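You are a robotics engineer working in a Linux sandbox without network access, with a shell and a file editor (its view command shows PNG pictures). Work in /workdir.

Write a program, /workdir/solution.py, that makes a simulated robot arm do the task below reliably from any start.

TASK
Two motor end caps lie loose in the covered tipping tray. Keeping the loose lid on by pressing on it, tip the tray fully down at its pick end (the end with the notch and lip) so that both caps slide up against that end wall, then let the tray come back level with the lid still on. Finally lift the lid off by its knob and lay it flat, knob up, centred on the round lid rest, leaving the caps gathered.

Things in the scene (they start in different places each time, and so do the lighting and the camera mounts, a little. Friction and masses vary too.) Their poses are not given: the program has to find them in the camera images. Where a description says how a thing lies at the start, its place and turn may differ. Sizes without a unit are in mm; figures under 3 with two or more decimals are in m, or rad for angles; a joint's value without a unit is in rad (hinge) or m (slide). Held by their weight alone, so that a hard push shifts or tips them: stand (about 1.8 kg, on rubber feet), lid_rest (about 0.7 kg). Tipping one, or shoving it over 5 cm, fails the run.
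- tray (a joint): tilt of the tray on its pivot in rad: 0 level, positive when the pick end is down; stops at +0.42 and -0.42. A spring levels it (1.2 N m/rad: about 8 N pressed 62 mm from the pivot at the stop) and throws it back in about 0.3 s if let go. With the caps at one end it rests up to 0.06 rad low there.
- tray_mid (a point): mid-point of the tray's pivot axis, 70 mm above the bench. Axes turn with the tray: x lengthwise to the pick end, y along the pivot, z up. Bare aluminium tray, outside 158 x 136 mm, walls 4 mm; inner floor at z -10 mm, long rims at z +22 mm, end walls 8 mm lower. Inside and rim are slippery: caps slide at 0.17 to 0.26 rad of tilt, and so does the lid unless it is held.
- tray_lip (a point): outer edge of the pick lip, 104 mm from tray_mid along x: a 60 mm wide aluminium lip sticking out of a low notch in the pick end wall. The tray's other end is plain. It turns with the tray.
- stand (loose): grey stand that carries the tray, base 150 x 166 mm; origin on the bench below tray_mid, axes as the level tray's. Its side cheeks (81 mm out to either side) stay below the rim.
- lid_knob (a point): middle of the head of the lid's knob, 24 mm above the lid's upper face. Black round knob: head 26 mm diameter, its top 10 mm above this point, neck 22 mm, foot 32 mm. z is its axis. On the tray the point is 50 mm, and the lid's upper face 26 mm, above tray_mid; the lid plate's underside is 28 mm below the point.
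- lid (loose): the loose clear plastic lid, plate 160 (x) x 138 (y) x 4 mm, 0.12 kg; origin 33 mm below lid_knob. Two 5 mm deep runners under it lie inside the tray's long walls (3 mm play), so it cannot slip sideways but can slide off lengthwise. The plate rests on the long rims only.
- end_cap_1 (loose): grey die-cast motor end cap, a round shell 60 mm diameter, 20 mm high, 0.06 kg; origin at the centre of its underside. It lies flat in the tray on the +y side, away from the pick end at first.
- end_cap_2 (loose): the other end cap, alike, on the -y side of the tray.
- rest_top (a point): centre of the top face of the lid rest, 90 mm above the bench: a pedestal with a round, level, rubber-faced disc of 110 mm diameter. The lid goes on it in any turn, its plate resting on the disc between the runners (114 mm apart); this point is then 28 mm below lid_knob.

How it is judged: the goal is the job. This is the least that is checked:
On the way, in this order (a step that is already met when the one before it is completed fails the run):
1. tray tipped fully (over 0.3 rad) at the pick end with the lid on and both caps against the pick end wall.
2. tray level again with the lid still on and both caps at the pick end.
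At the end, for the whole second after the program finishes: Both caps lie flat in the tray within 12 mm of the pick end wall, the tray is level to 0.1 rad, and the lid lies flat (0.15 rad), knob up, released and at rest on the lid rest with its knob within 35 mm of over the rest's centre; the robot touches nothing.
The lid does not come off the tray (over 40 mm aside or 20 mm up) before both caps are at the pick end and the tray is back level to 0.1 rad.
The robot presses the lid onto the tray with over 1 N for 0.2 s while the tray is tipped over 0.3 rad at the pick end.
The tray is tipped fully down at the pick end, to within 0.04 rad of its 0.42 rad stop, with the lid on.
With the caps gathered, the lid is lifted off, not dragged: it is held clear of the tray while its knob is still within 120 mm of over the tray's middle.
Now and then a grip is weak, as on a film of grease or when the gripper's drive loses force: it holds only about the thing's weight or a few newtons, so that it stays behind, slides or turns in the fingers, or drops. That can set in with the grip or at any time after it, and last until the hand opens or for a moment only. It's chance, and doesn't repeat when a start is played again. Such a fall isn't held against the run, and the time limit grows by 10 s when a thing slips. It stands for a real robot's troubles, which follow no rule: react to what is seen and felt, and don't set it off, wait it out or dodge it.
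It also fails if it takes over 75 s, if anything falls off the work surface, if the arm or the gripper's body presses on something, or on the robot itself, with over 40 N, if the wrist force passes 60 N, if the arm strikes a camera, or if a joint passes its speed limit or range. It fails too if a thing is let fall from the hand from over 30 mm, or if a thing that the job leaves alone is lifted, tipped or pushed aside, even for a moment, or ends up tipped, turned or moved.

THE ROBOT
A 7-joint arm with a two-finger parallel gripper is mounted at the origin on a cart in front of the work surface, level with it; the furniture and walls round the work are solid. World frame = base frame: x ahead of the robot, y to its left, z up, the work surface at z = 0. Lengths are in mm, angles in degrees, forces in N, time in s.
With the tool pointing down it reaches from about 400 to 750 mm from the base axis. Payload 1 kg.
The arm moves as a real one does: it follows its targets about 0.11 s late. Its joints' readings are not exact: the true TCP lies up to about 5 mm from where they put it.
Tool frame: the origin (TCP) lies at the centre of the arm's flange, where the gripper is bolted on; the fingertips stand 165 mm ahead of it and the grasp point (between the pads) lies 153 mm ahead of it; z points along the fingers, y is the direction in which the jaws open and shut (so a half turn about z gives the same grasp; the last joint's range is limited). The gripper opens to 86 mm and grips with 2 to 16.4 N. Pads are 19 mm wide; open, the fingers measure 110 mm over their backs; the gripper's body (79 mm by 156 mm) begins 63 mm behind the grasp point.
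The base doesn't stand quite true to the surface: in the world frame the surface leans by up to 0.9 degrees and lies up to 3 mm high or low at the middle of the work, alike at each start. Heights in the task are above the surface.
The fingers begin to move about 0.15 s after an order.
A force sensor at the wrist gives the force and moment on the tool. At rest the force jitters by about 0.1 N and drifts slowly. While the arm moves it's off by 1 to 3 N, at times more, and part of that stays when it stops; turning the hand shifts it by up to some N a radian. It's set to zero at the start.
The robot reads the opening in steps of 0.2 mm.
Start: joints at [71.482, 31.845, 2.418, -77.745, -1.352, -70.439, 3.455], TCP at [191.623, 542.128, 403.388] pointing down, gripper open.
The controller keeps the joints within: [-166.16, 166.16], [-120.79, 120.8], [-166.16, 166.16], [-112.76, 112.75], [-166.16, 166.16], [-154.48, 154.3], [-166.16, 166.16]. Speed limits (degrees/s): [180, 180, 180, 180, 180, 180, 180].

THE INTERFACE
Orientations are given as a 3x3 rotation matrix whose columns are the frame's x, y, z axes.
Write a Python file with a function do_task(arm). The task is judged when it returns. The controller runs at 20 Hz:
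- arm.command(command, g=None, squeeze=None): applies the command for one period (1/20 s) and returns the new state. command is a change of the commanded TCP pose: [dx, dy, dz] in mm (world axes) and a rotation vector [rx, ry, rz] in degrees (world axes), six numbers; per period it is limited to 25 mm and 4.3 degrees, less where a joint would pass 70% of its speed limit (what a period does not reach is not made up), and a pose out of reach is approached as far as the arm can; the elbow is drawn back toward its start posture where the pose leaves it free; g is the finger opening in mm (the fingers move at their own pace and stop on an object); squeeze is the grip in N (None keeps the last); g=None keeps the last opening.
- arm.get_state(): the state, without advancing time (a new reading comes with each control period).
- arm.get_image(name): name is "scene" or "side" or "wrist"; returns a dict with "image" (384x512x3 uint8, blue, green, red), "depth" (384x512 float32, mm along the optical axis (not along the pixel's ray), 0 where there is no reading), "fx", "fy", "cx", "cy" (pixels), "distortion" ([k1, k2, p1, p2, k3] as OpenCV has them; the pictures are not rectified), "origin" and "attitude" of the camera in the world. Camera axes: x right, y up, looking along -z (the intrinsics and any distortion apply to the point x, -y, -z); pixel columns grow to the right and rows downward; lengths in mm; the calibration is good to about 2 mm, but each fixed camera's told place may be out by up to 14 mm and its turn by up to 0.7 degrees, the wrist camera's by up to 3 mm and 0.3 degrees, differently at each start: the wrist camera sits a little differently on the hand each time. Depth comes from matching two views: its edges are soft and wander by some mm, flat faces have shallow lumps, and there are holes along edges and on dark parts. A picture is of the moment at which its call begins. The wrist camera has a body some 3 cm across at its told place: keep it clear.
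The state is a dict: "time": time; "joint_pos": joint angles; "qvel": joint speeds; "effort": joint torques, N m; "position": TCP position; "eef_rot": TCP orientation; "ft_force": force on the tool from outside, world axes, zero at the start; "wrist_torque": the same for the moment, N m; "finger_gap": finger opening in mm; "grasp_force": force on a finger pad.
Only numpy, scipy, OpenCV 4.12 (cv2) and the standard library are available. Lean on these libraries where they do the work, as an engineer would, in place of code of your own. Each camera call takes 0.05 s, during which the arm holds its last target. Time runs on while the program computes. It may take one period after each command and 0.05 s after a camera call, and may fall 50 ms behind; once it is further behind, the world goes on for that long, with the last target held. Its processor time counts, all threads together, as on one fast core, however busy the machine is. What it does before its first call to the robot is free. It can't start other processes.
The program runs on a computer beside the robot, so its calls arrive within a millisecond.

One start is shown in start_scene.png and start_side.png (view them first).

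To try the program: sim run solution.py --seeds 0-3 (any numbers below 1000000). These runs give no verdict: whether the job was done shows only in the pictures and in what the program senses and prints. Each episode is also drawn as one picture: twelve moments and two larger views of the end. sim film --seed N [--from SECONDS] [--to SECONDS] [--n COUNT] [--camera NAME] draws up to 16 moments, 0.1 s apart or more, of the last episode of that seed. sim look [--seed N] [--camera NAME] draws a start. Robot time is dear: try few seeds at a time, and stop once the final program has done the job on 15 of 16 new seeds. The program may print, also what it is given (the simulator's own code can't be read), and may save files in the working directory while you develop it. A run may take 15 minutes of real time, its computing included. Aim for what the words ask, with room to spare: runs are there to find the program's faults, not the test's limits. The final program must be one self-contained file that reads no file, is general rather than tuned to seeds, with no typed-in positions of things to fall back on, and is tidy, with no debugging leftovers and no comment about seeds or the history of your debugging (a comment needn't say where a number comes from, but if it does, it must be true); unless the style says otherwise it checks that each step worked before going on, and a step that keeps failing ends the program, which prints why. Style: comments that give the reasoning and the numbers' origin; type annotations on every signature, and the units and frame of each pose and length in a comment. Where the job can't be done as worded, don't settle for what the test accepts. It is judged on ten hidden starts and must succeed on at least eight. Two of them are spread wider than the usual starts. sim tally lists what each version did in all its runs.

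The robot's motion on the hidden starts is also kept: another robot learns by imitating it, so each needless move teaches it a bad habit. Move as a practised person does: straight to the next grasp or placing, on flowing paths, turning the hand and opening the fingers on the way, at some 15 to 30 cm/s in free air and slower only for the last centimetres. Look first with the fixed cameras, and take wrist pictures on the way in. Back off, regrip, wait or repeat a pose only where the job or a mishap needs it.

View /workdir/start_scene.png

View /workdir/start_side.png

```bash
cd /workdir; ls -la; sim --help; sim run --help; sim look --help; sim film --help; python3 -c "import matplotlib; print(matplotlib.__version__)"; nproc
```

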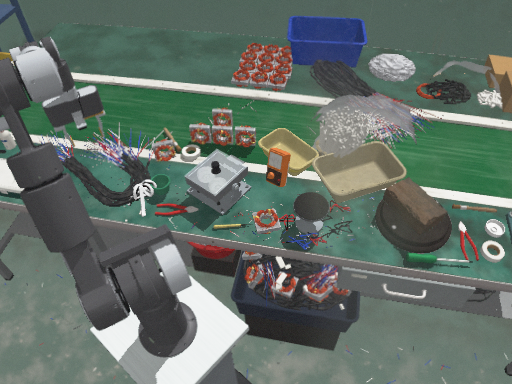

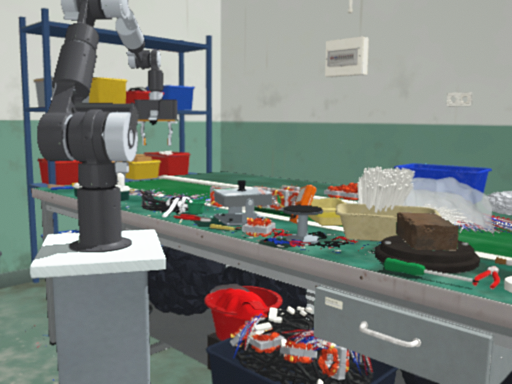

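```text
total 608
drwxr-xr-x  3 agent agent   4096 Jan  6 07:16 .
drwxr-xr-x 23 root  root    4096 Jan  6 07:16 ..
drwxr-xr-x  2 agent agent   4096 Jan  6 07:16 pics
-rw-r--r--  1 agent agent 337297 Jan  1  1970 start_scene.png
-rw-r--r--  1 agent agent 266677 Jan  1  1970 start_side.png
usage: sim [-h] {run,look,film,tally} ...

positional arguments:
  {run,look,film,tally}

options:
  -h, --help            show this help message and exit
usage: sim run [-h] [--seeds SEEDS] [--film] program

positional arguments:
  program

options:
  -h, --help     show this help message and exit
  --seeds SEEDS
  --film
usage: sim look [-h] [--seed SEED] [--camera CAMERA]

options:
  -h, --help       show this help message and exit
  --seed SEED
  --camera CAMERA
usage: sim film [-h] [--seed SEED] [--from START] [--to STOP] [--n N]
                [--camera CAMERA]

options:
  -h, --help       show this help message and exit
  --seed SEED
  --from START
  --to STOP
  --n N
  --camera CAMERA
4
Traceback (most recent call last):
  File "<string>", line 1, in <module>
    import matplotlib; print(matplotlib.__version__)
    ^^^^^^^^^^^^^^^^^
ModuleNotFoundError: No module named 'matplotlib'
```

```bash
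cd /workdir; mkdir -p dev data; cat > dev/grab.py <<'E'
import pickle, numpy as np, os, time
def do_task(arm):
    d={n:arm.get_image(n) for n in ("scene","side","wrist")}
    d['state']=arm.get_state()
    k=len(os.listdir('data'))
    pickle.dump(d,open(f'data/s{k}_{int(d["scene"]["origin"][0]*1000)}.pkl','wb'))
    for n in ("scene","side","wrist"):
        print(n,{k:np.round(v,3).tolist() for k,v in d[n].items() if k not in('image','depth')})
    print(d['state'])
E
sim run dev/grab.py --seeds 0-7; ls data pics; sim tally
```

```text
seed 0: ran (1.45 s)
  peaks (forces smoothed over 0.04 s; joint_speed as a share of its limit): {'wrist_N': 0.88, 'joint_speed': 0.01}
  printed:
    scene {'fx': 413.293, 'fy': 413.293, 'cx': 256.563, 'cy': 194.489, 'distortion': [-0.088, 0.0, 0.0, 0.0, 0.0], 'origin': [-144.41, -480.97, 1070.405], 'attitude': [[0.667, 0.589, -0.456], [-0.744, 0.502, -0.44], [-0.03, 0.633, 0.773]]}
    side {'fx': 498.436, 'fy': 498.436, 'cx': 256.738, 'cy': 195.678, 'distortion': [-0.039, 0.0, 0.0, 0.0, 0.0], 'origin': [40.081, -1332.406, 326.303], 'attitude': [[0.96, 0.074, -0.27], [-0.278, 0.138, -0.951], [-0.033, 0.988, 0.154]]}
    wrist {'fx': 266.967, 'fy': 266.967, 'cx': 251.443, 'cy': 194.264, 'distortion': [-0.032, 0.0, 0.0, 0.0, 0.0], 'origin': [200.188, 627.885, 376.096], 'attitude': [[0.943, 0.314, 0.109], [-0.333, 0.893, 0.302], [-0.003, -0.321, 0.947]]}
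    {'time': 0.15, 'joint_pos': array([ 71.49032386,  32.42670289,   2.50437295, -77.7594241 ,
            -1.23325528, -70.42370932,   3.45542925]), 'qvel': array([-0.05573974,  0.93142253,  0.35315279, -0.48157349,  0.33364279,
            0.47656365,  0.07584691]), 'effort': array([-1.59392897e-01, -2.97218628e+01, -1.77414419e+00,  1.23340466e+01,
           -6.37250359e-01, -1.65428993e-02,  5.57044843e-03]), 'position': array([191.07090006, 543.64180965, 397.28740347]), 'eef_rot': array([[ 0.33254015,  0.94307074, -0.00588426],
           [ 0.94303298, -0.33258195, -0.00883415],
           [-0.01028822, -0.00261134, -0.99994367]]), 'ft_force': array([0.11007072, 0.38346195, 0.65033281]), 'wrist_torque': array([ 0.01723134, -0.01772214,  0.00551312]), 'grasp_force': 0.0, 'finger_gap': 85.462}
seed 1: ran (1.45 s)
  peaks (forces smoothed over 0.04 s; joint_speed as a share of its limit): {'wrist_N': 0.88, 'joint_speed': 0.01}
  printed:
    scene {'fx': 413.293, 'fy': 413.293, 'cx': 256.563, 'cy': 194.489, 'distortion': [-0.088, 0.0, 0.0, 0.0, 0.0], 'origin': [-124.804, -460.261, 1065.259], 'attitude': [[0.679, 0.564, -0.469], [-0.734, 0.517, -0.441], [-0.006, 0.644, 0.765]]}
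    side {'fx': 498.436, 'fy': 498.436, 'cx': 256.738, 'cy': 195.678, 'distortion': [-0.039, 0.0, 0.0, 0.0, 0.0], 'origin': [58.013, -1328.187, 350.363], 'attitude': [[0.962, 0.067, -0.264], [-0.271, 0.175, -0.946], [-0.018, 0.982, 0.186]]}
    wrist {'fx': 266.967, 'fy': 266.967, 'cx': 251.443, 'cy': 194.264, 'distortion': [-0.032, 0.0, 0.0, 0.0, 0.0], 'origin': [200.186, 627.886, 376.099], 'attitude': [[0.943, 0.314, 0.109], [-0.333, 0.893, 0.302], [-0.003, -0.321, 0.947]]}
    {'time': 0.15, 'joint_pos': array([ 71.49064891,  32.42608006,   2.50429856, -77.75963438,
            -1.23331436, -70.42418427,   3.45577562]), 'qvel': array([-0.01062028,  0.97729198,  0.37924502, -0.32979528,  0.24261632,
            0.64485277,  0.03090366]), 'effort': array([-1.51796568e-01, -2.97131074e+01, -1.77566181e+00,  1.23491937e+01,
           -6.40258115e-01, -2.75186587e-02, -1.59801921e-03]), 'position': array([191.06741485, 543.63932865, 397.2925867 ]), 'eef_rot': array([[ 0.33254111,  0.94307041, -0.00588249],
           [ 0.94303263, -0.3325829 , -0.00883584],
           [-0.01028924, -0.0026091 , -0.99994366]]), 'ft_force': array([-0.07922473,  0.59757019,  0.6238568 ]), 'wrist_torque': array([ 0.01641445, -0.00737554, -0.0023717 ]), 'grasp_force': 0.0, 'finger_gap': 85.462}
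seed 2: ran (1.45 s)
  peaks (forces smoothed over 0.04 s; joint_speed as a share of its limit): {'wrist_N': 0.88, 'joint_speed': 0.01}
  printed:
    scene {'fx': 413.293, 'fy': 413.293, 'cx': 256.563, 'cy': 194.489, 'distortion': [-0.088, 0.0, 0.0, 0.0, 0.0], 'origin': [-151.635, -474.822, 1071.088], 'attitude': [[0.683, 0.565, -0.463], [-0.73, 0.525, -0.438], [-0.005, 0.637, 0.771]]}
    side {'fx': 498.436, 'fy': 498.436, 'cx': 256.738, 'cy': 195.678, 'distortion': [-0.039, 0.0, 0.0, 0.0, 0.0], 'origin': [65.287, -1328.32, 346.827], 'attitude': [[0.963, 0.058, -0.262], [-0.268, 0.141, -0.953], [-0.019, 0.988, 0.151]]}
    wrist {'fx': 266.967, 'fy': 266.967, 'cx': 251.443, 'cy': 194.264, 'distortion': [-0.032, 0.0, 0.0, 0.0, 0.0], 'origin': [200.182, 627.883, 376.103], 'attitude': [[0.943, 0.314, 0.109], [-0.333, 0.893, 0.302], [-0.003, -0.321, 0.947]]}
    {'time': 0.15, 'joint_pos': array([ 71.49087989,  32.42612116,   2.50409143, -77.75989378,
            -1.23306185, -70.4237902 ,   3.45469616]), 'qvel': array([ 0.02759363,  1.00897964,  0.38995337, -0.40598037,  0.304088  ,
            0.49491215,  0.04270048]), 'effort': array([-1.53119076e-01, -2.97205888e+01, -1.78086573e+00,  1.23408250e+01,
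           -6.37961700e-01, -2.72755798e-02,  8.13887658e-03]), 'position': array([191.06591089, 543.639305  , 397.29068489]), 'eef_rot': array([[ 0.33252375,  0.94307652, -0.00588425],
           [ 0.94303877, -0.33256556, -0.00883373],
           [-0.01028778, -0.00261165, -0.99994367]]), 'ft_force': array([-0.06614031,  0.14060683,  0.28956068]), 'wrist_torque': array([ 0.02888864, -0.00429376, -0.00110564]), 'grasp_force': 0.0, 'finger_gap': 85.462}
seed 3: ran (1.45 s)
  peaks (forces smoothed over 0.04 s; joint_speed as a share of its limit): {'wrist_N': 0.88, 'joint_speed': 0.01}
  printed:
    scene {'fx': 413.293, 'fy': 413.293, 'cx': 256.563, 'cy': 194.489, 'distortion': [-0.088, 0.0, 0.0, 0.0, 0.0], 'origin': [-139.453, -461.328, 1075.835], 'attitude': [[0.712, 0.532, -0.458], [-0.702, 0.557, -0.444], [0.019, 0.638, 0.77]]}
    side {'fx': 498.436, 'fy': 498.436, 'cx': 256.738, 'cy': 195.678, 'distortion': [-0.039, 0.0, 0.0, 0.0, 0.0], 'origin': [39.615, -1327.209, 345.052], 'attitude': [[0.96, 0.023, -0.277], [-0.277, 0.181, -0.944], [0.029, 0.983, 0.18]]}
    wrist {'fx': 266.967, 'fy': 266.967, 'cx': 251.443, 'cy': 194.264, 'distortion': [-0.032, 0.0, 0.0, 0.0, 0.0], 'origin': [200.187, 627.885, 376.098], 'attitude': [[0.943, 0.314, 0.109], [-0.333, 0.893, 0.302], [-0.003, -0.321, 0.947]]}
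    {'time': 0.15, 'joint_pos': array([ 71.49164675,  32.4262536 ,   2.50471126, -77.75967614,
            -1.23340596, -70.42417244,   3.45495124]), 'qvel': array([ 0.03598445,  0.96562193,  0.45154414, -0.36443741,  0.27590728,
            0.48835429,  0.02230055]), 'effort': array([-1.54751255e-01, -2.97289160e+01, -1.78404250e+00,  1.23363422e+01,
           -6.32448679e-01, -2.00610787e-02,  6.52923811e-03]), 'position': array([191.05552033, 543.64436035, 397.29027216]), 'eef_rot': array([[ 0.33250481,  0.94308319, -0.00588561],
           [ 0.94304539, -0.33254665, -0.00883854],
           [-0.01029272, -0.00261154, -0.99994362]]), 'ft_force': array([-0.22259519,  0.20006364,  0.59015145]), 'wrist_torque': array([ 0.01272999, -0.00420278,  0.00279092]), 'grasp_force': 0.0, 'finger_gap': 85.462}
seed 4: ran (1.45 s)
  peaks (forces smoothed over 0.04 s; joint_speed as a share of its limit): {'wrist_N': 0.88, 'joint_speed': 0.01}
  printed:
    scene {'fx': 413.293, 'fy': 413.293, 'cx': 256.563, 'cy': 194.489, 'distortion': [-0.088, 0.0, 0.0, 0.0, 0.0], 'origin': [-133.724, -452.898, 1094.101], 'attitude': [[0.679, 0.578, -0.453], [-0.735, 0.533, -0.42], [-0.001, 0.618, 0.786]]}
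    side {'fx': 498.436, 'fy': 498.436, 'cx': 256.738, 'cy': 195.678, 'distortion': [-0.039, 0.0, 0.0, 0.0, 0.0], 'origin': [46.665, -1329.669, 351.211], 'attitude': [[0.961, 0.033, -0.275], [-0.277, 0.16, -0.948], [0.013, 0.987, 0.163]]}
    wrist {'fx': 266.967, 'fy': 266.967, 'cx': 251.443, 'cy': 194.264, 'distortion': [-0.032, 0.0, 0.0, 0.0, 0.0], 'origin': [200.187, 627.888, 376.099], 'attitude': [[0.943, 0.314, 0.109], [-0.333, 0.893, 0.302], [-0.003, -0.321, 0.947]]}
    {'time': 0.15, 'joint_pos': array([ 71.49164583,  32.42594123,   2.50515102, -77.75915361,
            -1.2335445 , -70.42396241,   3.45464588]), 'qvel': array([-0.00492656,  0.96543002,  0.3805632 , -0.44515262,  0.23573674,
            0.45823755, -0.02499527]), 'effort': array([-1.47975761e-01, -2.97161451e+01, -1.78271367e+00,  1.23501175e+01,
           -6.43090817e-01, -2.24847409e-02, -6.17441198e-03]), 'position': array([191.05367199, 543.64817912, 397.29608908]), 'eef_rot': array([[ 0.33249316,  0.94308733, -0.00588195],
           [ 0.9430497 , -0.3325349 , -0.00882046],
           [-0.01027442, -0.00261423, -0.9999438 ]]), 'ft_force': array([0.76232118, 0.22348059, 0.8346581 ]), 'wrist_torque': array([ 0.0258206 , -0.01945122,  0.00197926]), 'grasp_force': 0.0, 'finger_gap': 85.462}
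seed 5: ran (1.45 s)
  peaks (forces smoothed over 0.04 s; joint_speed as a share of its limit): {'wrist_N': 0.88, 'joint_speed': 0.01}
  printed:
    scene {'fx': 413.293, 'fy': 413.293, 'cx': 256.563, 'cy': 194.489, 'distortion': [-0.088, 0.0, 0.0, 0.0, 0.0], 'origin': [-133.7, -448.258, 1068.207], 'attitude': [[0.665, 0.574, -0.478], [-0.747, 0.502, -0.436], [-0.01, 0.647, 0.763]]}
    side {'fx': 498.436, 'fy': 498.436, 'cx': 256.738, 'cy': 195.678, 'distortion': [-0.039, 0.0, 0.0, 0.0, 0.0], 'origin': [64.517, -1339.189, 340.675], 'attitude': [[0.968, 0.063, -0.243], [-0.25, 0.146, -0.957], [-0.024, 0.987, 0.157]]}
    wrist {'fx': 266.967, 'fy': 266.967, 'cx': 251.443, 'cy': 194.264, 'distortion': [-0.032, 0.0, 0.0, 0.0, 0.0], 'origin': [200.183, 627.882, 376.101], 'attitude': [[0.943, 0.314, 0.109], [-0.333, 0.893, 0.302], [-0.003, -0.321, 0.947]]}
    {'time': 0.15, 'joint_pos': array([ 71.49122421,  32.42700815,   2.50439297, -77.75977347,
            -1.23339777, -70.42448443,   3.45534359]), 'qvel': array([ 0.02172367,  0.98291495,  0.40191058, -0.52026526,  0.30278886,
            0.50959136, -0.03303323]), 'effort': array([-1.54548950e-01, -2.97169823e+01, -1.77561093e+00,  1.23389614e+01,
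           -6.40857722e-01, -3.02480954e-02,  1.35449273e-04]), 'position': array([191.06171941, 543.64200231, 397.28243365]), 'eef_rot': array([[ 0.3325226 ,  0.9430769 , -0.00588918],
           [ 0.9430389 , -0.33256453, -0.00885873],
           [-0.010313  , -0.00260799, -0.99994342]]), 'ft_force': array([ 0.32630053, -0.18092324,  0.68220005]), 'wrist_torque': array([-0.00059439, -0.01466568,  0.01828879]), 'grasp_force': 0.0, 'finger_gap': 85.462}
seed 6: ran (1.45 s)
  peaks (forces smoothed over 0.04 s; joint_speed as a share of its limit): {'wrist_N': 0.88, 'joint_speed': 0.01}
  printed:
    scene {'fx': 413.293, 'fy': 413.293, 'cx': 256.563, 'cy': 194.489, 'distortion': [-0.088, 0.0, 0.0, 0.0, 0.0], 'origin': [-124.674, -446.301, 1094.429], 'attitude': [[0.672, 0.579, -0.463], [-0.741, 0.513, -0.433], [-0.013, 0.634, 0.773]]}
    side {'fx': 498.436, 'fy': 498.436, 'cx': 256.738, 'cy': 195.678, 'distortion': [-0.039, 0.0, 0.0, 0.0, 0.0], 'origin': [39.806, -1329.885, 356.819], 'attitude': [[0.962, 0.041, -0.271], [-0.274, 0.167, -0.947], [0.007, 0.985, 0.171]]}
    wrist {'fx': 266.967, 'fy': 266.967, 'cx': 251.443, 'cy': 194.264, 'distortion': [-0.032, 0.0, 0.0, 0.0, 0.0], 'origin': [200.187, 627.886, 376.099], 'attitude': [[0.943, 0.314, 0.109], [-0.333, 0.893, 0.302], [-0.003, -0.321, 0.947]]}
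    {'time': 0.15, 'joint_pos': array([ 71.49126109,  32.42641594,   2.50497643, -77.76027092,
            -1.23313167, -70.42462173,   3.45517508]), 'qvel': array([ 0.03952302,  1.00859012,  0.25474247, -0.48749854,  0.25447288,
            0.4611574 ,  0.0659595 ]), 'effort': array([-1.57243500e-01, -2.97127360e+01, -1.77388544e+00,  1.23495678e+01,
           -6.39209394e-01, -2.56991233e-02, -6.32336079e-03]), 'position': array([191.0557364 , 543.64079415, 397.28477551]), 'eef_rot': array([[ 0.33251233,  0.94308046, -0.00589831],
           [ 0.94304251, -0.33255434, -0.00885668],
           [-0.01031407, -0.0026174 , -0.99994338]]), 'ft_force': array([ 0.0233923 , -0.01549711,  0.84516724]), 'wrist_torque': array([ 0.01177335, -0.01432481, -0.00939472]), 'grasp_force': 0.0, 'finger_gap': 85.462}
seed 7: ran (1.45 s)
  peaks (forces smoothed over 0.04 s; joint_speed as a share of its limit): {'wrist_N': 0.88, 'joint_speed': 0.01}
  printed:
    scene {'fx': 413.293, 'fy': 413.293, 'cx': 256.563, 'cy': 194.489, 'distortion': [-0.088, 0.0, 0.0, 0.0, 0.0], 'origin': [-160.523, -467.716, 1062.378], 'attitude': [[0.649, 0.583, -0.488], [-0.76, 0.484, -0.433], [-0.017, 0.653, 0.758]]}
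    side {'fx': 498.436, 'fy': 498.436, 'cx': 256.738, 'cy': 195.678, 'distortion': [-0.039, 0.0, 0.0, 0.0, 0.0], 'origin': [39.918, -1346.968, 325.478], 'attitude': [[0.965, 0.023, -0.261], [-0.261, 0.146, -0.954], [0.016, 0.989, 0.147]]}
    wrist {'fx': 266.967, 'fy': 266.967, 'cx': 251.443, 'cy': 194.264, 'distortion': [-0.032, 0.0, 0.0, 0.0, 0.0], 'origin': [200.186, 627.89, 376.101], 'attitude': [[0.943, 0.314, 0.109], [-0.333, 0.893, 0.302], [-0.003, -0.321, 0.947]]}
    {'time': 0.15, 'joint_pos': array([ 71.49130995,  32.42631618,   2.50433083, -77.75975576,
            -1.23318156, -70.423135  ,   3.45532522]), 'qvel': array([ 0.0238155 ,  0.98972292,  0.35197587, -0.44885872,  0.31186665,
            0.554415  ,  0.12172709]), 'effort': array([-1.57633116e-01, -2.97251778e+01, -1.78951573e+00,  1.23372832e+01,
           -6.33080917e-01, -2.91340085e-02,  3.69043301e-03]), 'position': array([191.06132171, 543.64416423, 397.28935839]), 'eef_rot': array([[ 0.33252314,  0.94307676, -0.00588164],
           [ 0.9430391 , -0.33256489, -0.00882355],
           [-0.01027731, -0.00261258, -0.99994377]]), 'ft_force': array([0.34260409, 0.31716004, 0.41433465]), 'wrist_torque': array([ 0.02952941, -0.00684222,  0.00013188]), 'grasp_force': 0.0, 'finger_gap': 85.462}
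8 run
data:
s0_-144409.pkl
s1_-151634.pkl
s2_-124804.pkl
s3_-139453.pkl
s4_-124673.pkl
s5_-133700.pkl
s6_-133724.pkl
s7_-160522.pkl

pics:
version 1, dev/grab.py: 8 runs, on seeds 0-7; peak wrist force 1 N, highest fall 0 mm, largest shift of a thing to be left alone 0 mm
The program as it stands hasn't run.
```

```bash
cd /workdir; cat > dev/v.py <<'E'
import pickle,glob,cv2,numpy as np
fs=sorted(glob.glob('data/s*.pkl'))
def cloud(im):
    h,w=im['depth'].shape
    u,v=np.meshgrid(np.arange(w),np.arange(h))
    K=np.array([[im['fx'],0,im['cx']],[0,im['fy'],im['cy']],[0,0,1]])
    n=cv2.undistortPoints(np.stack([u,v],-1).reshape(-1,1,2).astype(np.float64),K,np.array(im['distortion'])).reshape(h,w,2)
    d=im['depth']
    P=np.stack([n[...,0]*d,-n[...,1]*d,-d],-1)
    return P@np.array(im['attitude']).T+np.array(im['origin'])
if __name__=='__main__':
    A=[];B=[];C=[]
    for f in fs:
        d=pickle.load(open(f,'rb'))
        A.append(cv2.resize(d['scene']['image'][120:280,140:380],None,fx=3,fy=3,interpolation=cv2.INTER_CUBIC))
        P=cloud(d['scene']); z=np.clip((P[...,2]+20)/160*255,0,255).astype(np.uint8)
        c=cv2.applyColorMap(z,cv2.COLORMAP_TURBO); c[d['scene']['depth']==0]=0
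        B.append(cv2.resize(c[120:280,140:380],None,fx=3,fy=3,interpolation=cv2.INTER_NEAREST))
    for k in range(2):
        cv2.imwrite(f'pics/a{k}.png',np.vstack([np.hstack([a,b]) for a,b in zip(A[4*k:4*k+4],B[4*k:4*k+4])]))
    cv2.imwrite('pics/w.png',np.hstack([d['wrist']['image'],d['scene']['image'],d['side']['image']]))
E
python3 dev/v.py
```

View /workdir/pics/a0.png

View /workdir/pics/a1.png

View /workdir/pics/w.png

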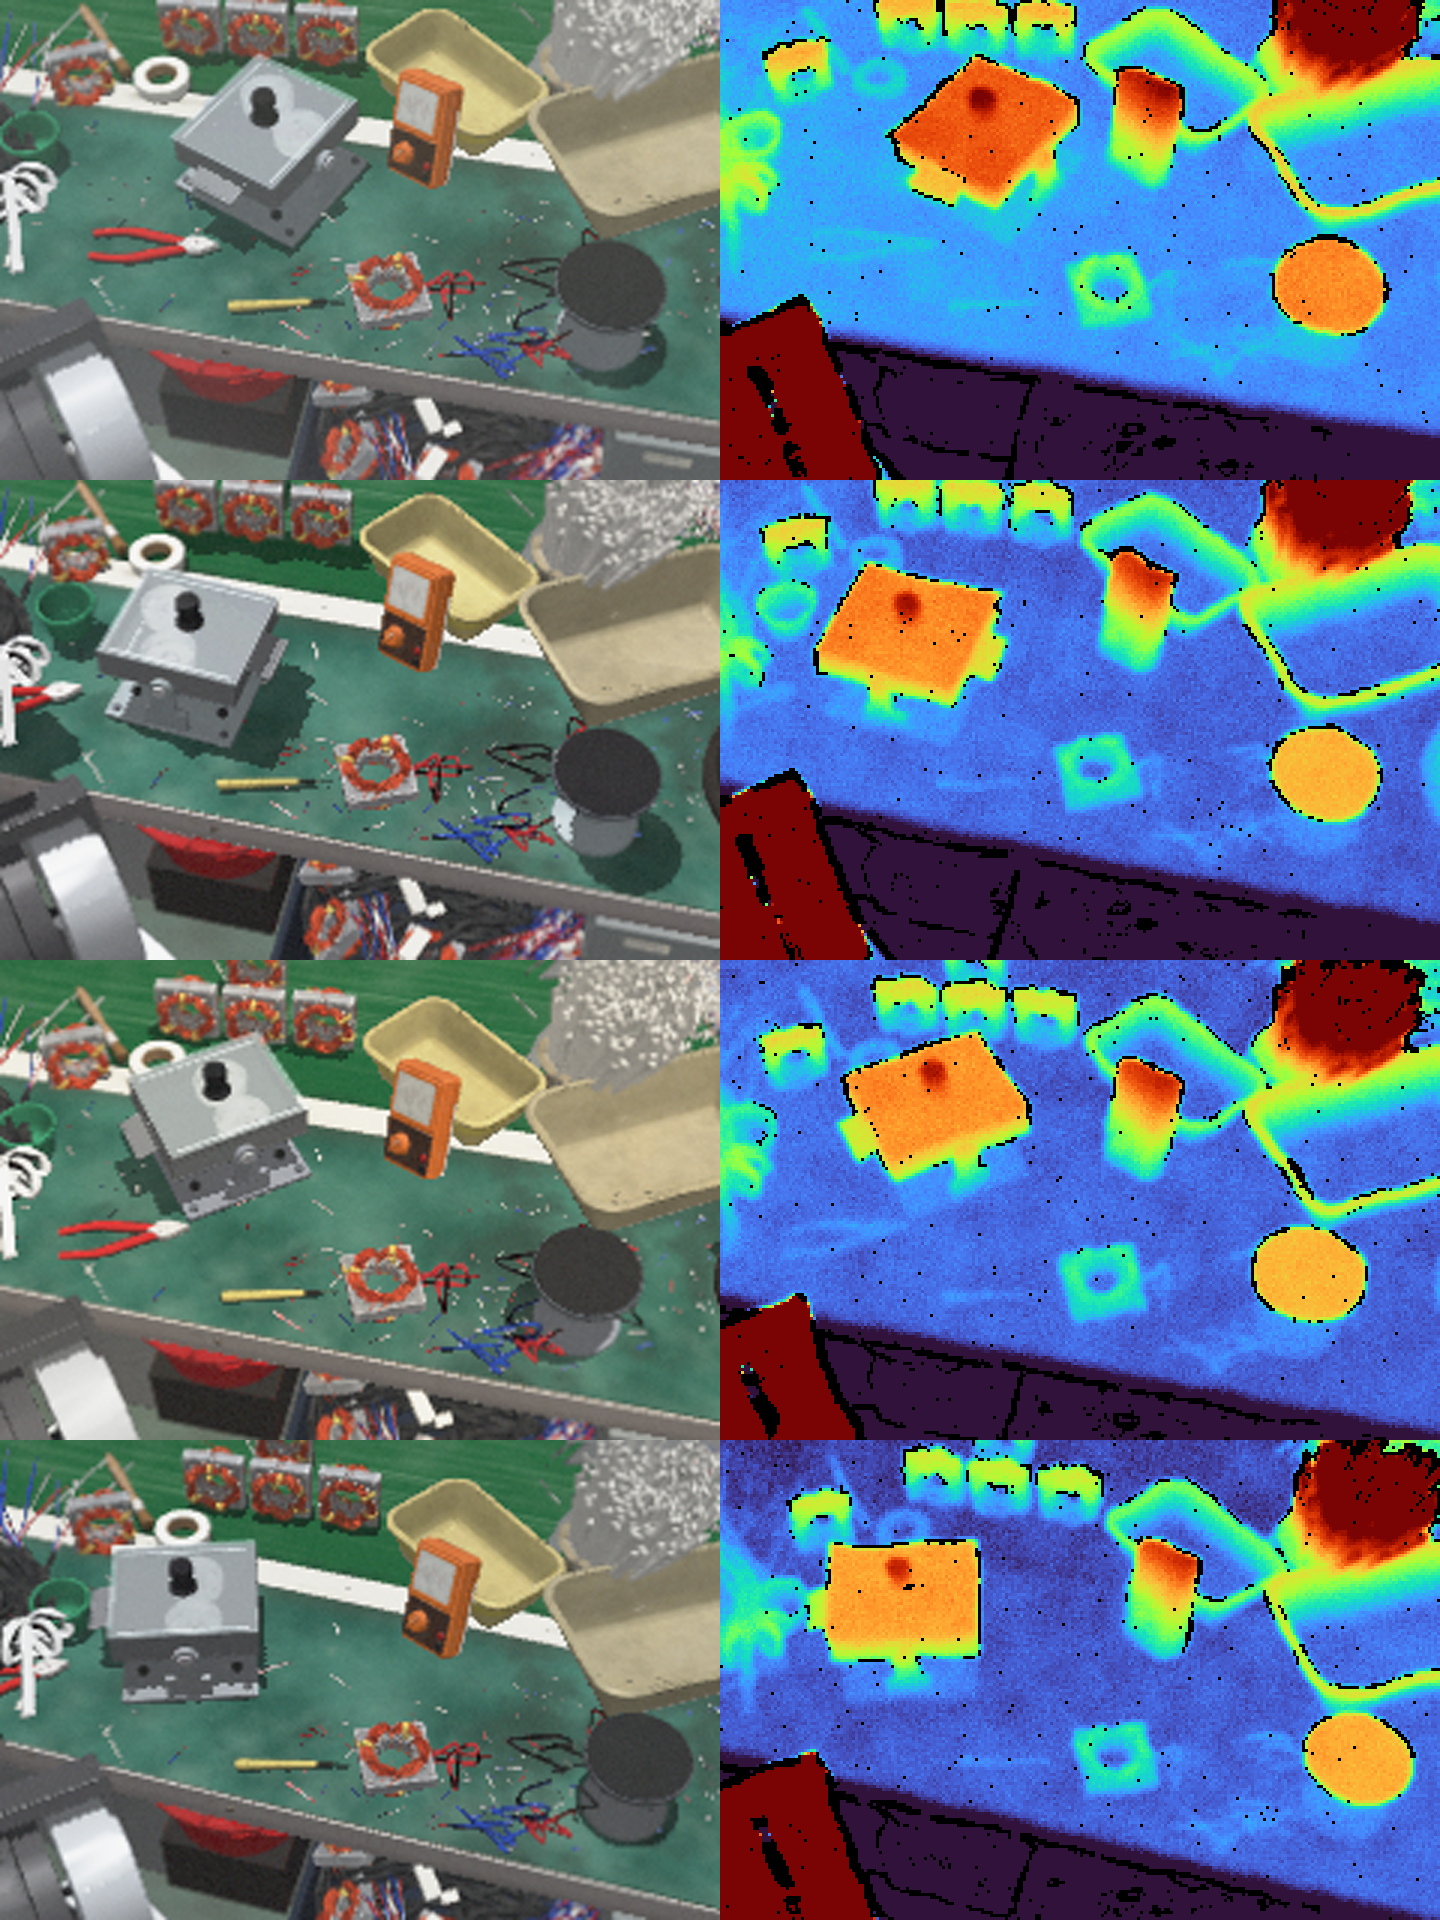

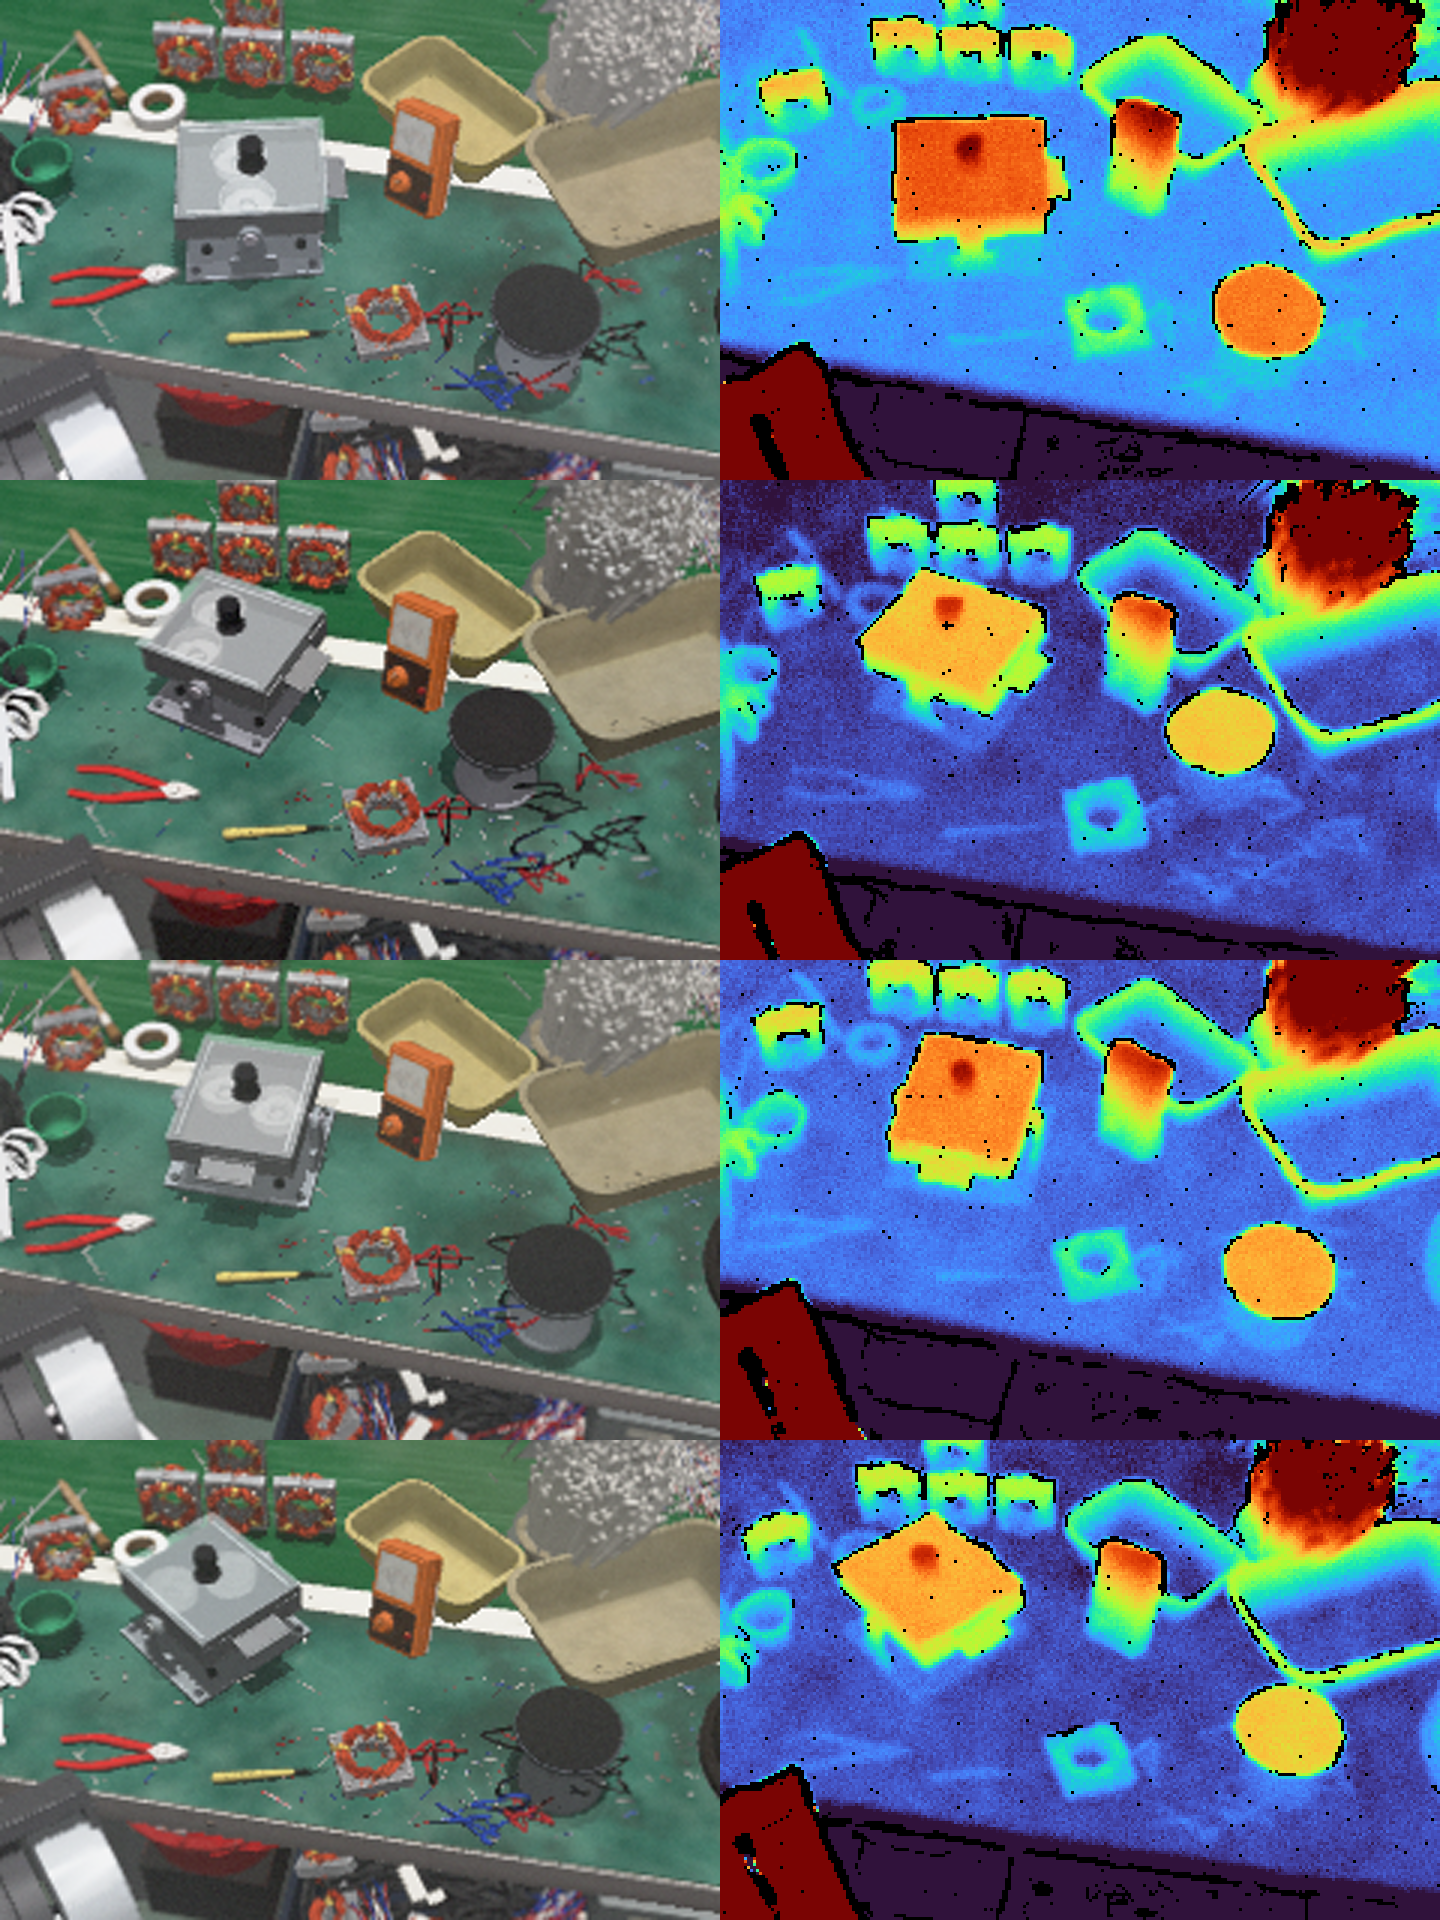

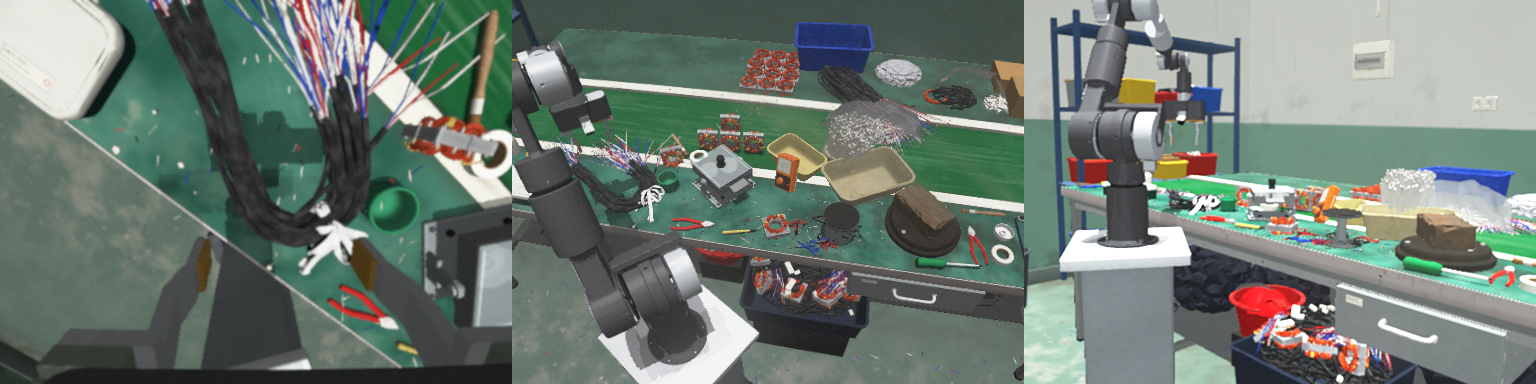

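```bash
cd /workdir; cat > dev/hm.py <<'E'
import sys; sys.path.insert(0,'dev')
from v import *
out=[]
for f in fs:
    d=pickle.load(open(f,'rb'))
    P=cloud(d['scene'])[d['scene']['depth']>0]
    r=np.hypot(P[:,0],P[:,1])
    Q=P[(r>300)&(r<900)&(abs(P[:,2])<40)]
    A=np.c_[Q[:,:2],np.ones(len(Q))]
    hh,e=np.histogram(Q[:,2],bins=20); c=np.array([0,0,e[hh.argmax()]+2])
    for t in (12,8,5,4,3,3):
        m=abs(Q[:,2]-A@c)<t; c=np.linalg.lstsq(A[m],Q[m,2],rcond=None)[0]
    print(f,np.degrees(c[:2]),c@[450,100,1],m.mean(),(Q[:,2]-A@c)[m].std())
    h=P[:,2]-np.c_[P[:,:2],np.ones(len(P))]@c
    H=np.full((250,250),-50.)
    i=((900-P[:,0])/4).astype(int); j=((600-P[:,1])/4).astype(int); m=(i>=0)&(i<250)&(j>=0)&(j<250)
    np.maximum.at(H,(i[m],j[m]),h[m])
    im=cv2.applyColorMap(np.clip((H+20)/200*255,0,255).astype(np.uint8),cv2.COLORMAP_TURBO)
    im=cv2.resize(im,None,fx=2,fy=2,interpolation=0)
    for R in(400,750): cv2.circle(im,(300,450),R//2,(255,255,255),1)
    out.append(im)
    print(' max near meter',H[60:110,130:165].max())
cv2.imwrite('pics/hm.png',np.vstack([np.hstack(out[:4]),np.hstack(out[4:])]))
E
python3 dev/hm.py
```

View /workdir/pics/hm.png

```text
data/s0_-144409.pkl [-0.71697972  0.32953231] 11.856229383995267 0.4696558394957721 1.621108900589697
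 max near meter 79.64197422063684
data/s1_-151634.pkl [-0.33406117  0.40238847] 0.7072284877822705 0.41684310977246297 1.616625886153797
 max near meter 77.99303752276414
data/s2_-124804.pkl [-0.16424341  0.19341651] -0.2963773844962926 0.43214377260687536 1.6097621007580285
 max near meter 74.91698009272649
data/s3_-139453.pkl [-0.20939439 -0.51597543] -2.630872502577949 0.41399540855369443 1.6243083491848052
 max near meter 78.37419693703141
data/s4_-124673.pkl [-0.00319191 -0.06338524] 11.529462392870274 0.4610625796623869 1.6129666975466892
 max near meter 88.86511737425559
data/s5_-133700.pkl [-0.41656106 -0.38757593] -7.893196548913036 0.4122925325479618 1.6274350653052294
 max near meter 96.38875051768143
data/s6_-133724.pkl [-0.699145   -0.25647364] 1.78009222008989 0.4194902038617483 1.6219146808768043
 max near meter 76.56515142834556
data/s7_-160522.pkl [-0.49528311  0.09267909] -6.769218855783213 0.4157110583659813 1.6164597878304543
 max near meter 74.57940603227127
```

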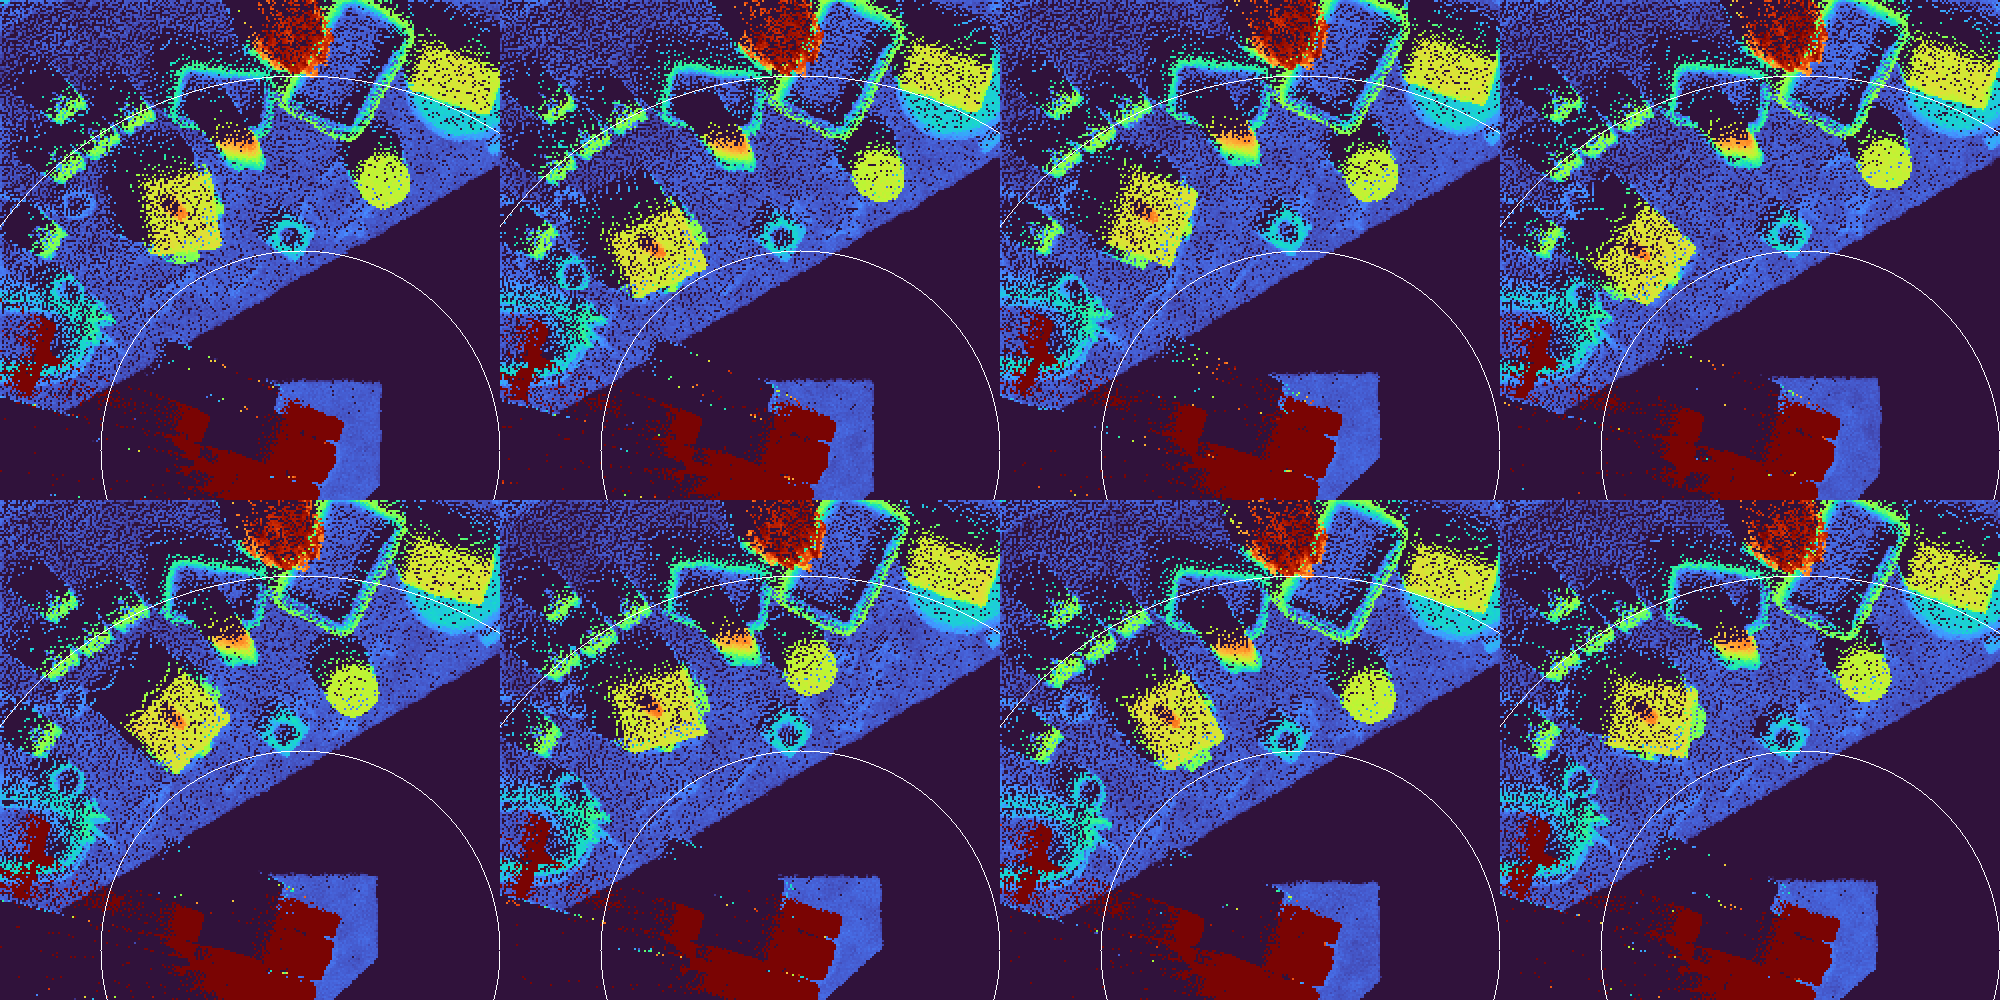

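```bash
cd /workdir; cat > dev/ex1.py <<'E'
import pickle, numpy as np, cv2, os, time
from scipy.spatial.transform import Rotation as Rot
def cloud(im):
    h,w=im['depth'].shape
    u,v=np.meshgrid(np.arange(w),np.arange(h))
    x=(u-im['cx'])/im['fx'];y=(v-im['cy'])/im['fy'];a,b=x,y
    for _ in range(4):
        s=1+im['distortion'][0]*(a*a+b*b);a,b=x/s,y/s
    d=im['depth']
    return np.stack([a*d,-b*d,-d],-1)@np.array(im['attitude']).T+np.array(im['origin'])
def coarse(im):
    P=cloud(im);ok=im['depth']>0;r=np.hypot(P[...,0],P[...,1]);ok&=(r>300)&(r<850)
    Q=P[ok&(abs(P[...,2])<40)];A=np.c_[Q[:,:2],np.ones(len(Q))]
    hh,e=np.histogram(Q[:,2],bins=20); c=np.array([0,0,e[hh.argmax()]+2])
    for t in (12,8,5,4,3,3):
        m=abs(Q[:,2]-A@c)<t; c=np.linalg.lstsq(A[m],Q[m,2],rcond=None)[0]
    h=P[...,2]-P[...,:2]@c[:2]-c[2]
    m=(ok&(h>84)&(h<106)).astype(np.uint8)
    m=cv2.morphologyEx(m,cv2.MORPH_OPEN,np.ones((3,3)))
    n,L=cv2.connectedComponents(m)
    for i in range(1,n):
        q=P[L==i][:,:2].astype(np.float32)
        if len(q)<300: continue
        (cx,cy),(a,b),t=cv2.minAreaRect(q)
        if a<b:a,b,t=b,a,t+90
        if 150<a<185 and 128<b<160:
            ax=np.array([np.cos(np.radians(t)),np.sin(np.radians(t))]);D=P[...,:2]-[cx,cy];s=D@ax;w=D@[-ax[1],ax[0]]
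            k=ok&(h>50)&(h<84)&(abs(w)<30)&(abs(s)>88)&(abs(s)<108)
            if np.sign(s[k]).sum()<0: ax=-ax
            lid=np.array([cx,cy]),ax;print('lid',cx,cy,a,b,ax,np.sign(s[k]).sum(),k.sum())
        elif 98<a<122 and 98<b<122: rest=np.array([cx,cy]);print('rest',cx,cy,a,b)
    return lid,rest
def do_task(arm):
    s=arm.get_state();log=[];ims=[]
    p=np.array(s['position']);R=np.array(s['eef_rot']);log.append((p,R,s))
    sc=arm.get_image('scene');ims.append(('scene',sc,arm.get_state()))
    (c,ax),rest=coarse(sc)
    def snap(n): ims.append((n,arm.get_image(n),arm.get_state()))
    def go(p1,R1,T,g,shots=()):
        nonlocal p,R
        p0,R0=p,R;rv=Rot.from_matrix(R1@R0.T).as_rotvec();N=int(T*20)
        for i in range(1,N+1):
            u=i/N;u=u*u*(3-2*u);pn=p0+(p1-p0)*u;Rn=Rot.from_rotvec(rv*u).as_matrix()@R0
            s=arm.command(np.r_[pn-p,np.degrees(Rot.from_matrix(Rn@R.T).as_rotvec())],g=g);p,R=pn,Rn;log.append((p,R,s))
            if i in shots:snap('wrist')
    def down(x): return np.array([[x[0],x[1],0],[x[1],-x[0],0],[0,0,-1.]]).T
    tx=ax if ax@c>0 else -ax
    go(np.r_[c+62*ax,165+190],down(tx),2,40,(20,26,32,38))
    go(p,R,1,40);snap('wrist')
    go(np.r_[c+62*ax,165+130],down(tx),1,0);go(p,R,.5,0);snap('wrist');snap('scene');snap('side')
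    go(np.r_[c,165+160],down(tx),1,50);go(p,R,.5,50);snap('wrist')
    go(np.r_[rest,165+190],down(rest/np.linalg.norm(rest)),2.5,50,(30,36,42));go(p,R,.7,50);snap('wrist')
    pickle.dump((log,ims),open(f'data/e_{int(-sc["origin"][0]*1000)}.pkl','wb'))
E
sim run dev/ex1.py --seeds 0-2; ls data pics
```

```text
seed 0: ran (11.2 s)
  peaks (forces smoothed over 0.04 s; joint_speed as a share of its limit): {'wrist_N': 2.19, 'joint_speed': 0.16}
  printed:
    lid 476.13201904296875 240.36575317382812 164.60711669921875 147.27886962890625 [-0.99056167 -0.13706778] -72.0 90
    rest 536.6693725585938 -169.2144317626953 105.5409927368164 99.89476013183594
seed 1: ran (11.25 s, 0.05 s of it while the program computed)
  peaks (forces smoothed over 0.04 s; joint_speed as a share of its limit): {'wrist_N': 2.22, 'joint_speed': 0.2}
  printed:
    lid 467.7619323730469 299.912841796875 164.03524780273438 151.54339599609375 [-0.93321206  0.3593261 ] 70.0 78
    rest 551.4176025390625 -142.8297882080078 103.1873779296875 99.78005981445312
seed 2: ran (11.2 s)
  peaks (forces smoothed over 0.04 s; joint_speed as a share of its limit): {'wrist_N': 2.34, 'joint_speed': 0.36}
  printed:
    lid 398.6480407714844 287.56451416015625 161.980224609375 149.29238891601562 [ 0.41657362 -0.90910199] -66.0 76
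    rest 548.5242309570312 -157.2702178955078 102.97087097167969 98.12224578857422
seed 0 drawn, picture: /workdir/pics/film_11_0.png
seed 1 drawn, picture: /workdir/pics/film_11_1.png
seed 2 drawn, picture: /workdir/pics/film_11_2.png
3 run
data:
e_124804.pkl
e_144409.pkl
e_151634.pkl
s0_-144409.pkl
s1_-151634.pkl
s2_-124804.pkl
s3_-139453.pkl
s4_-124673.pkl
s5_-133700.pkl
s6_-133724.pkl
s7_-160522.pkl

pics:
a0.png
a1.png
film_11_0.png
film_11_1.png
film_11_2.png
hm.png
w.png
```

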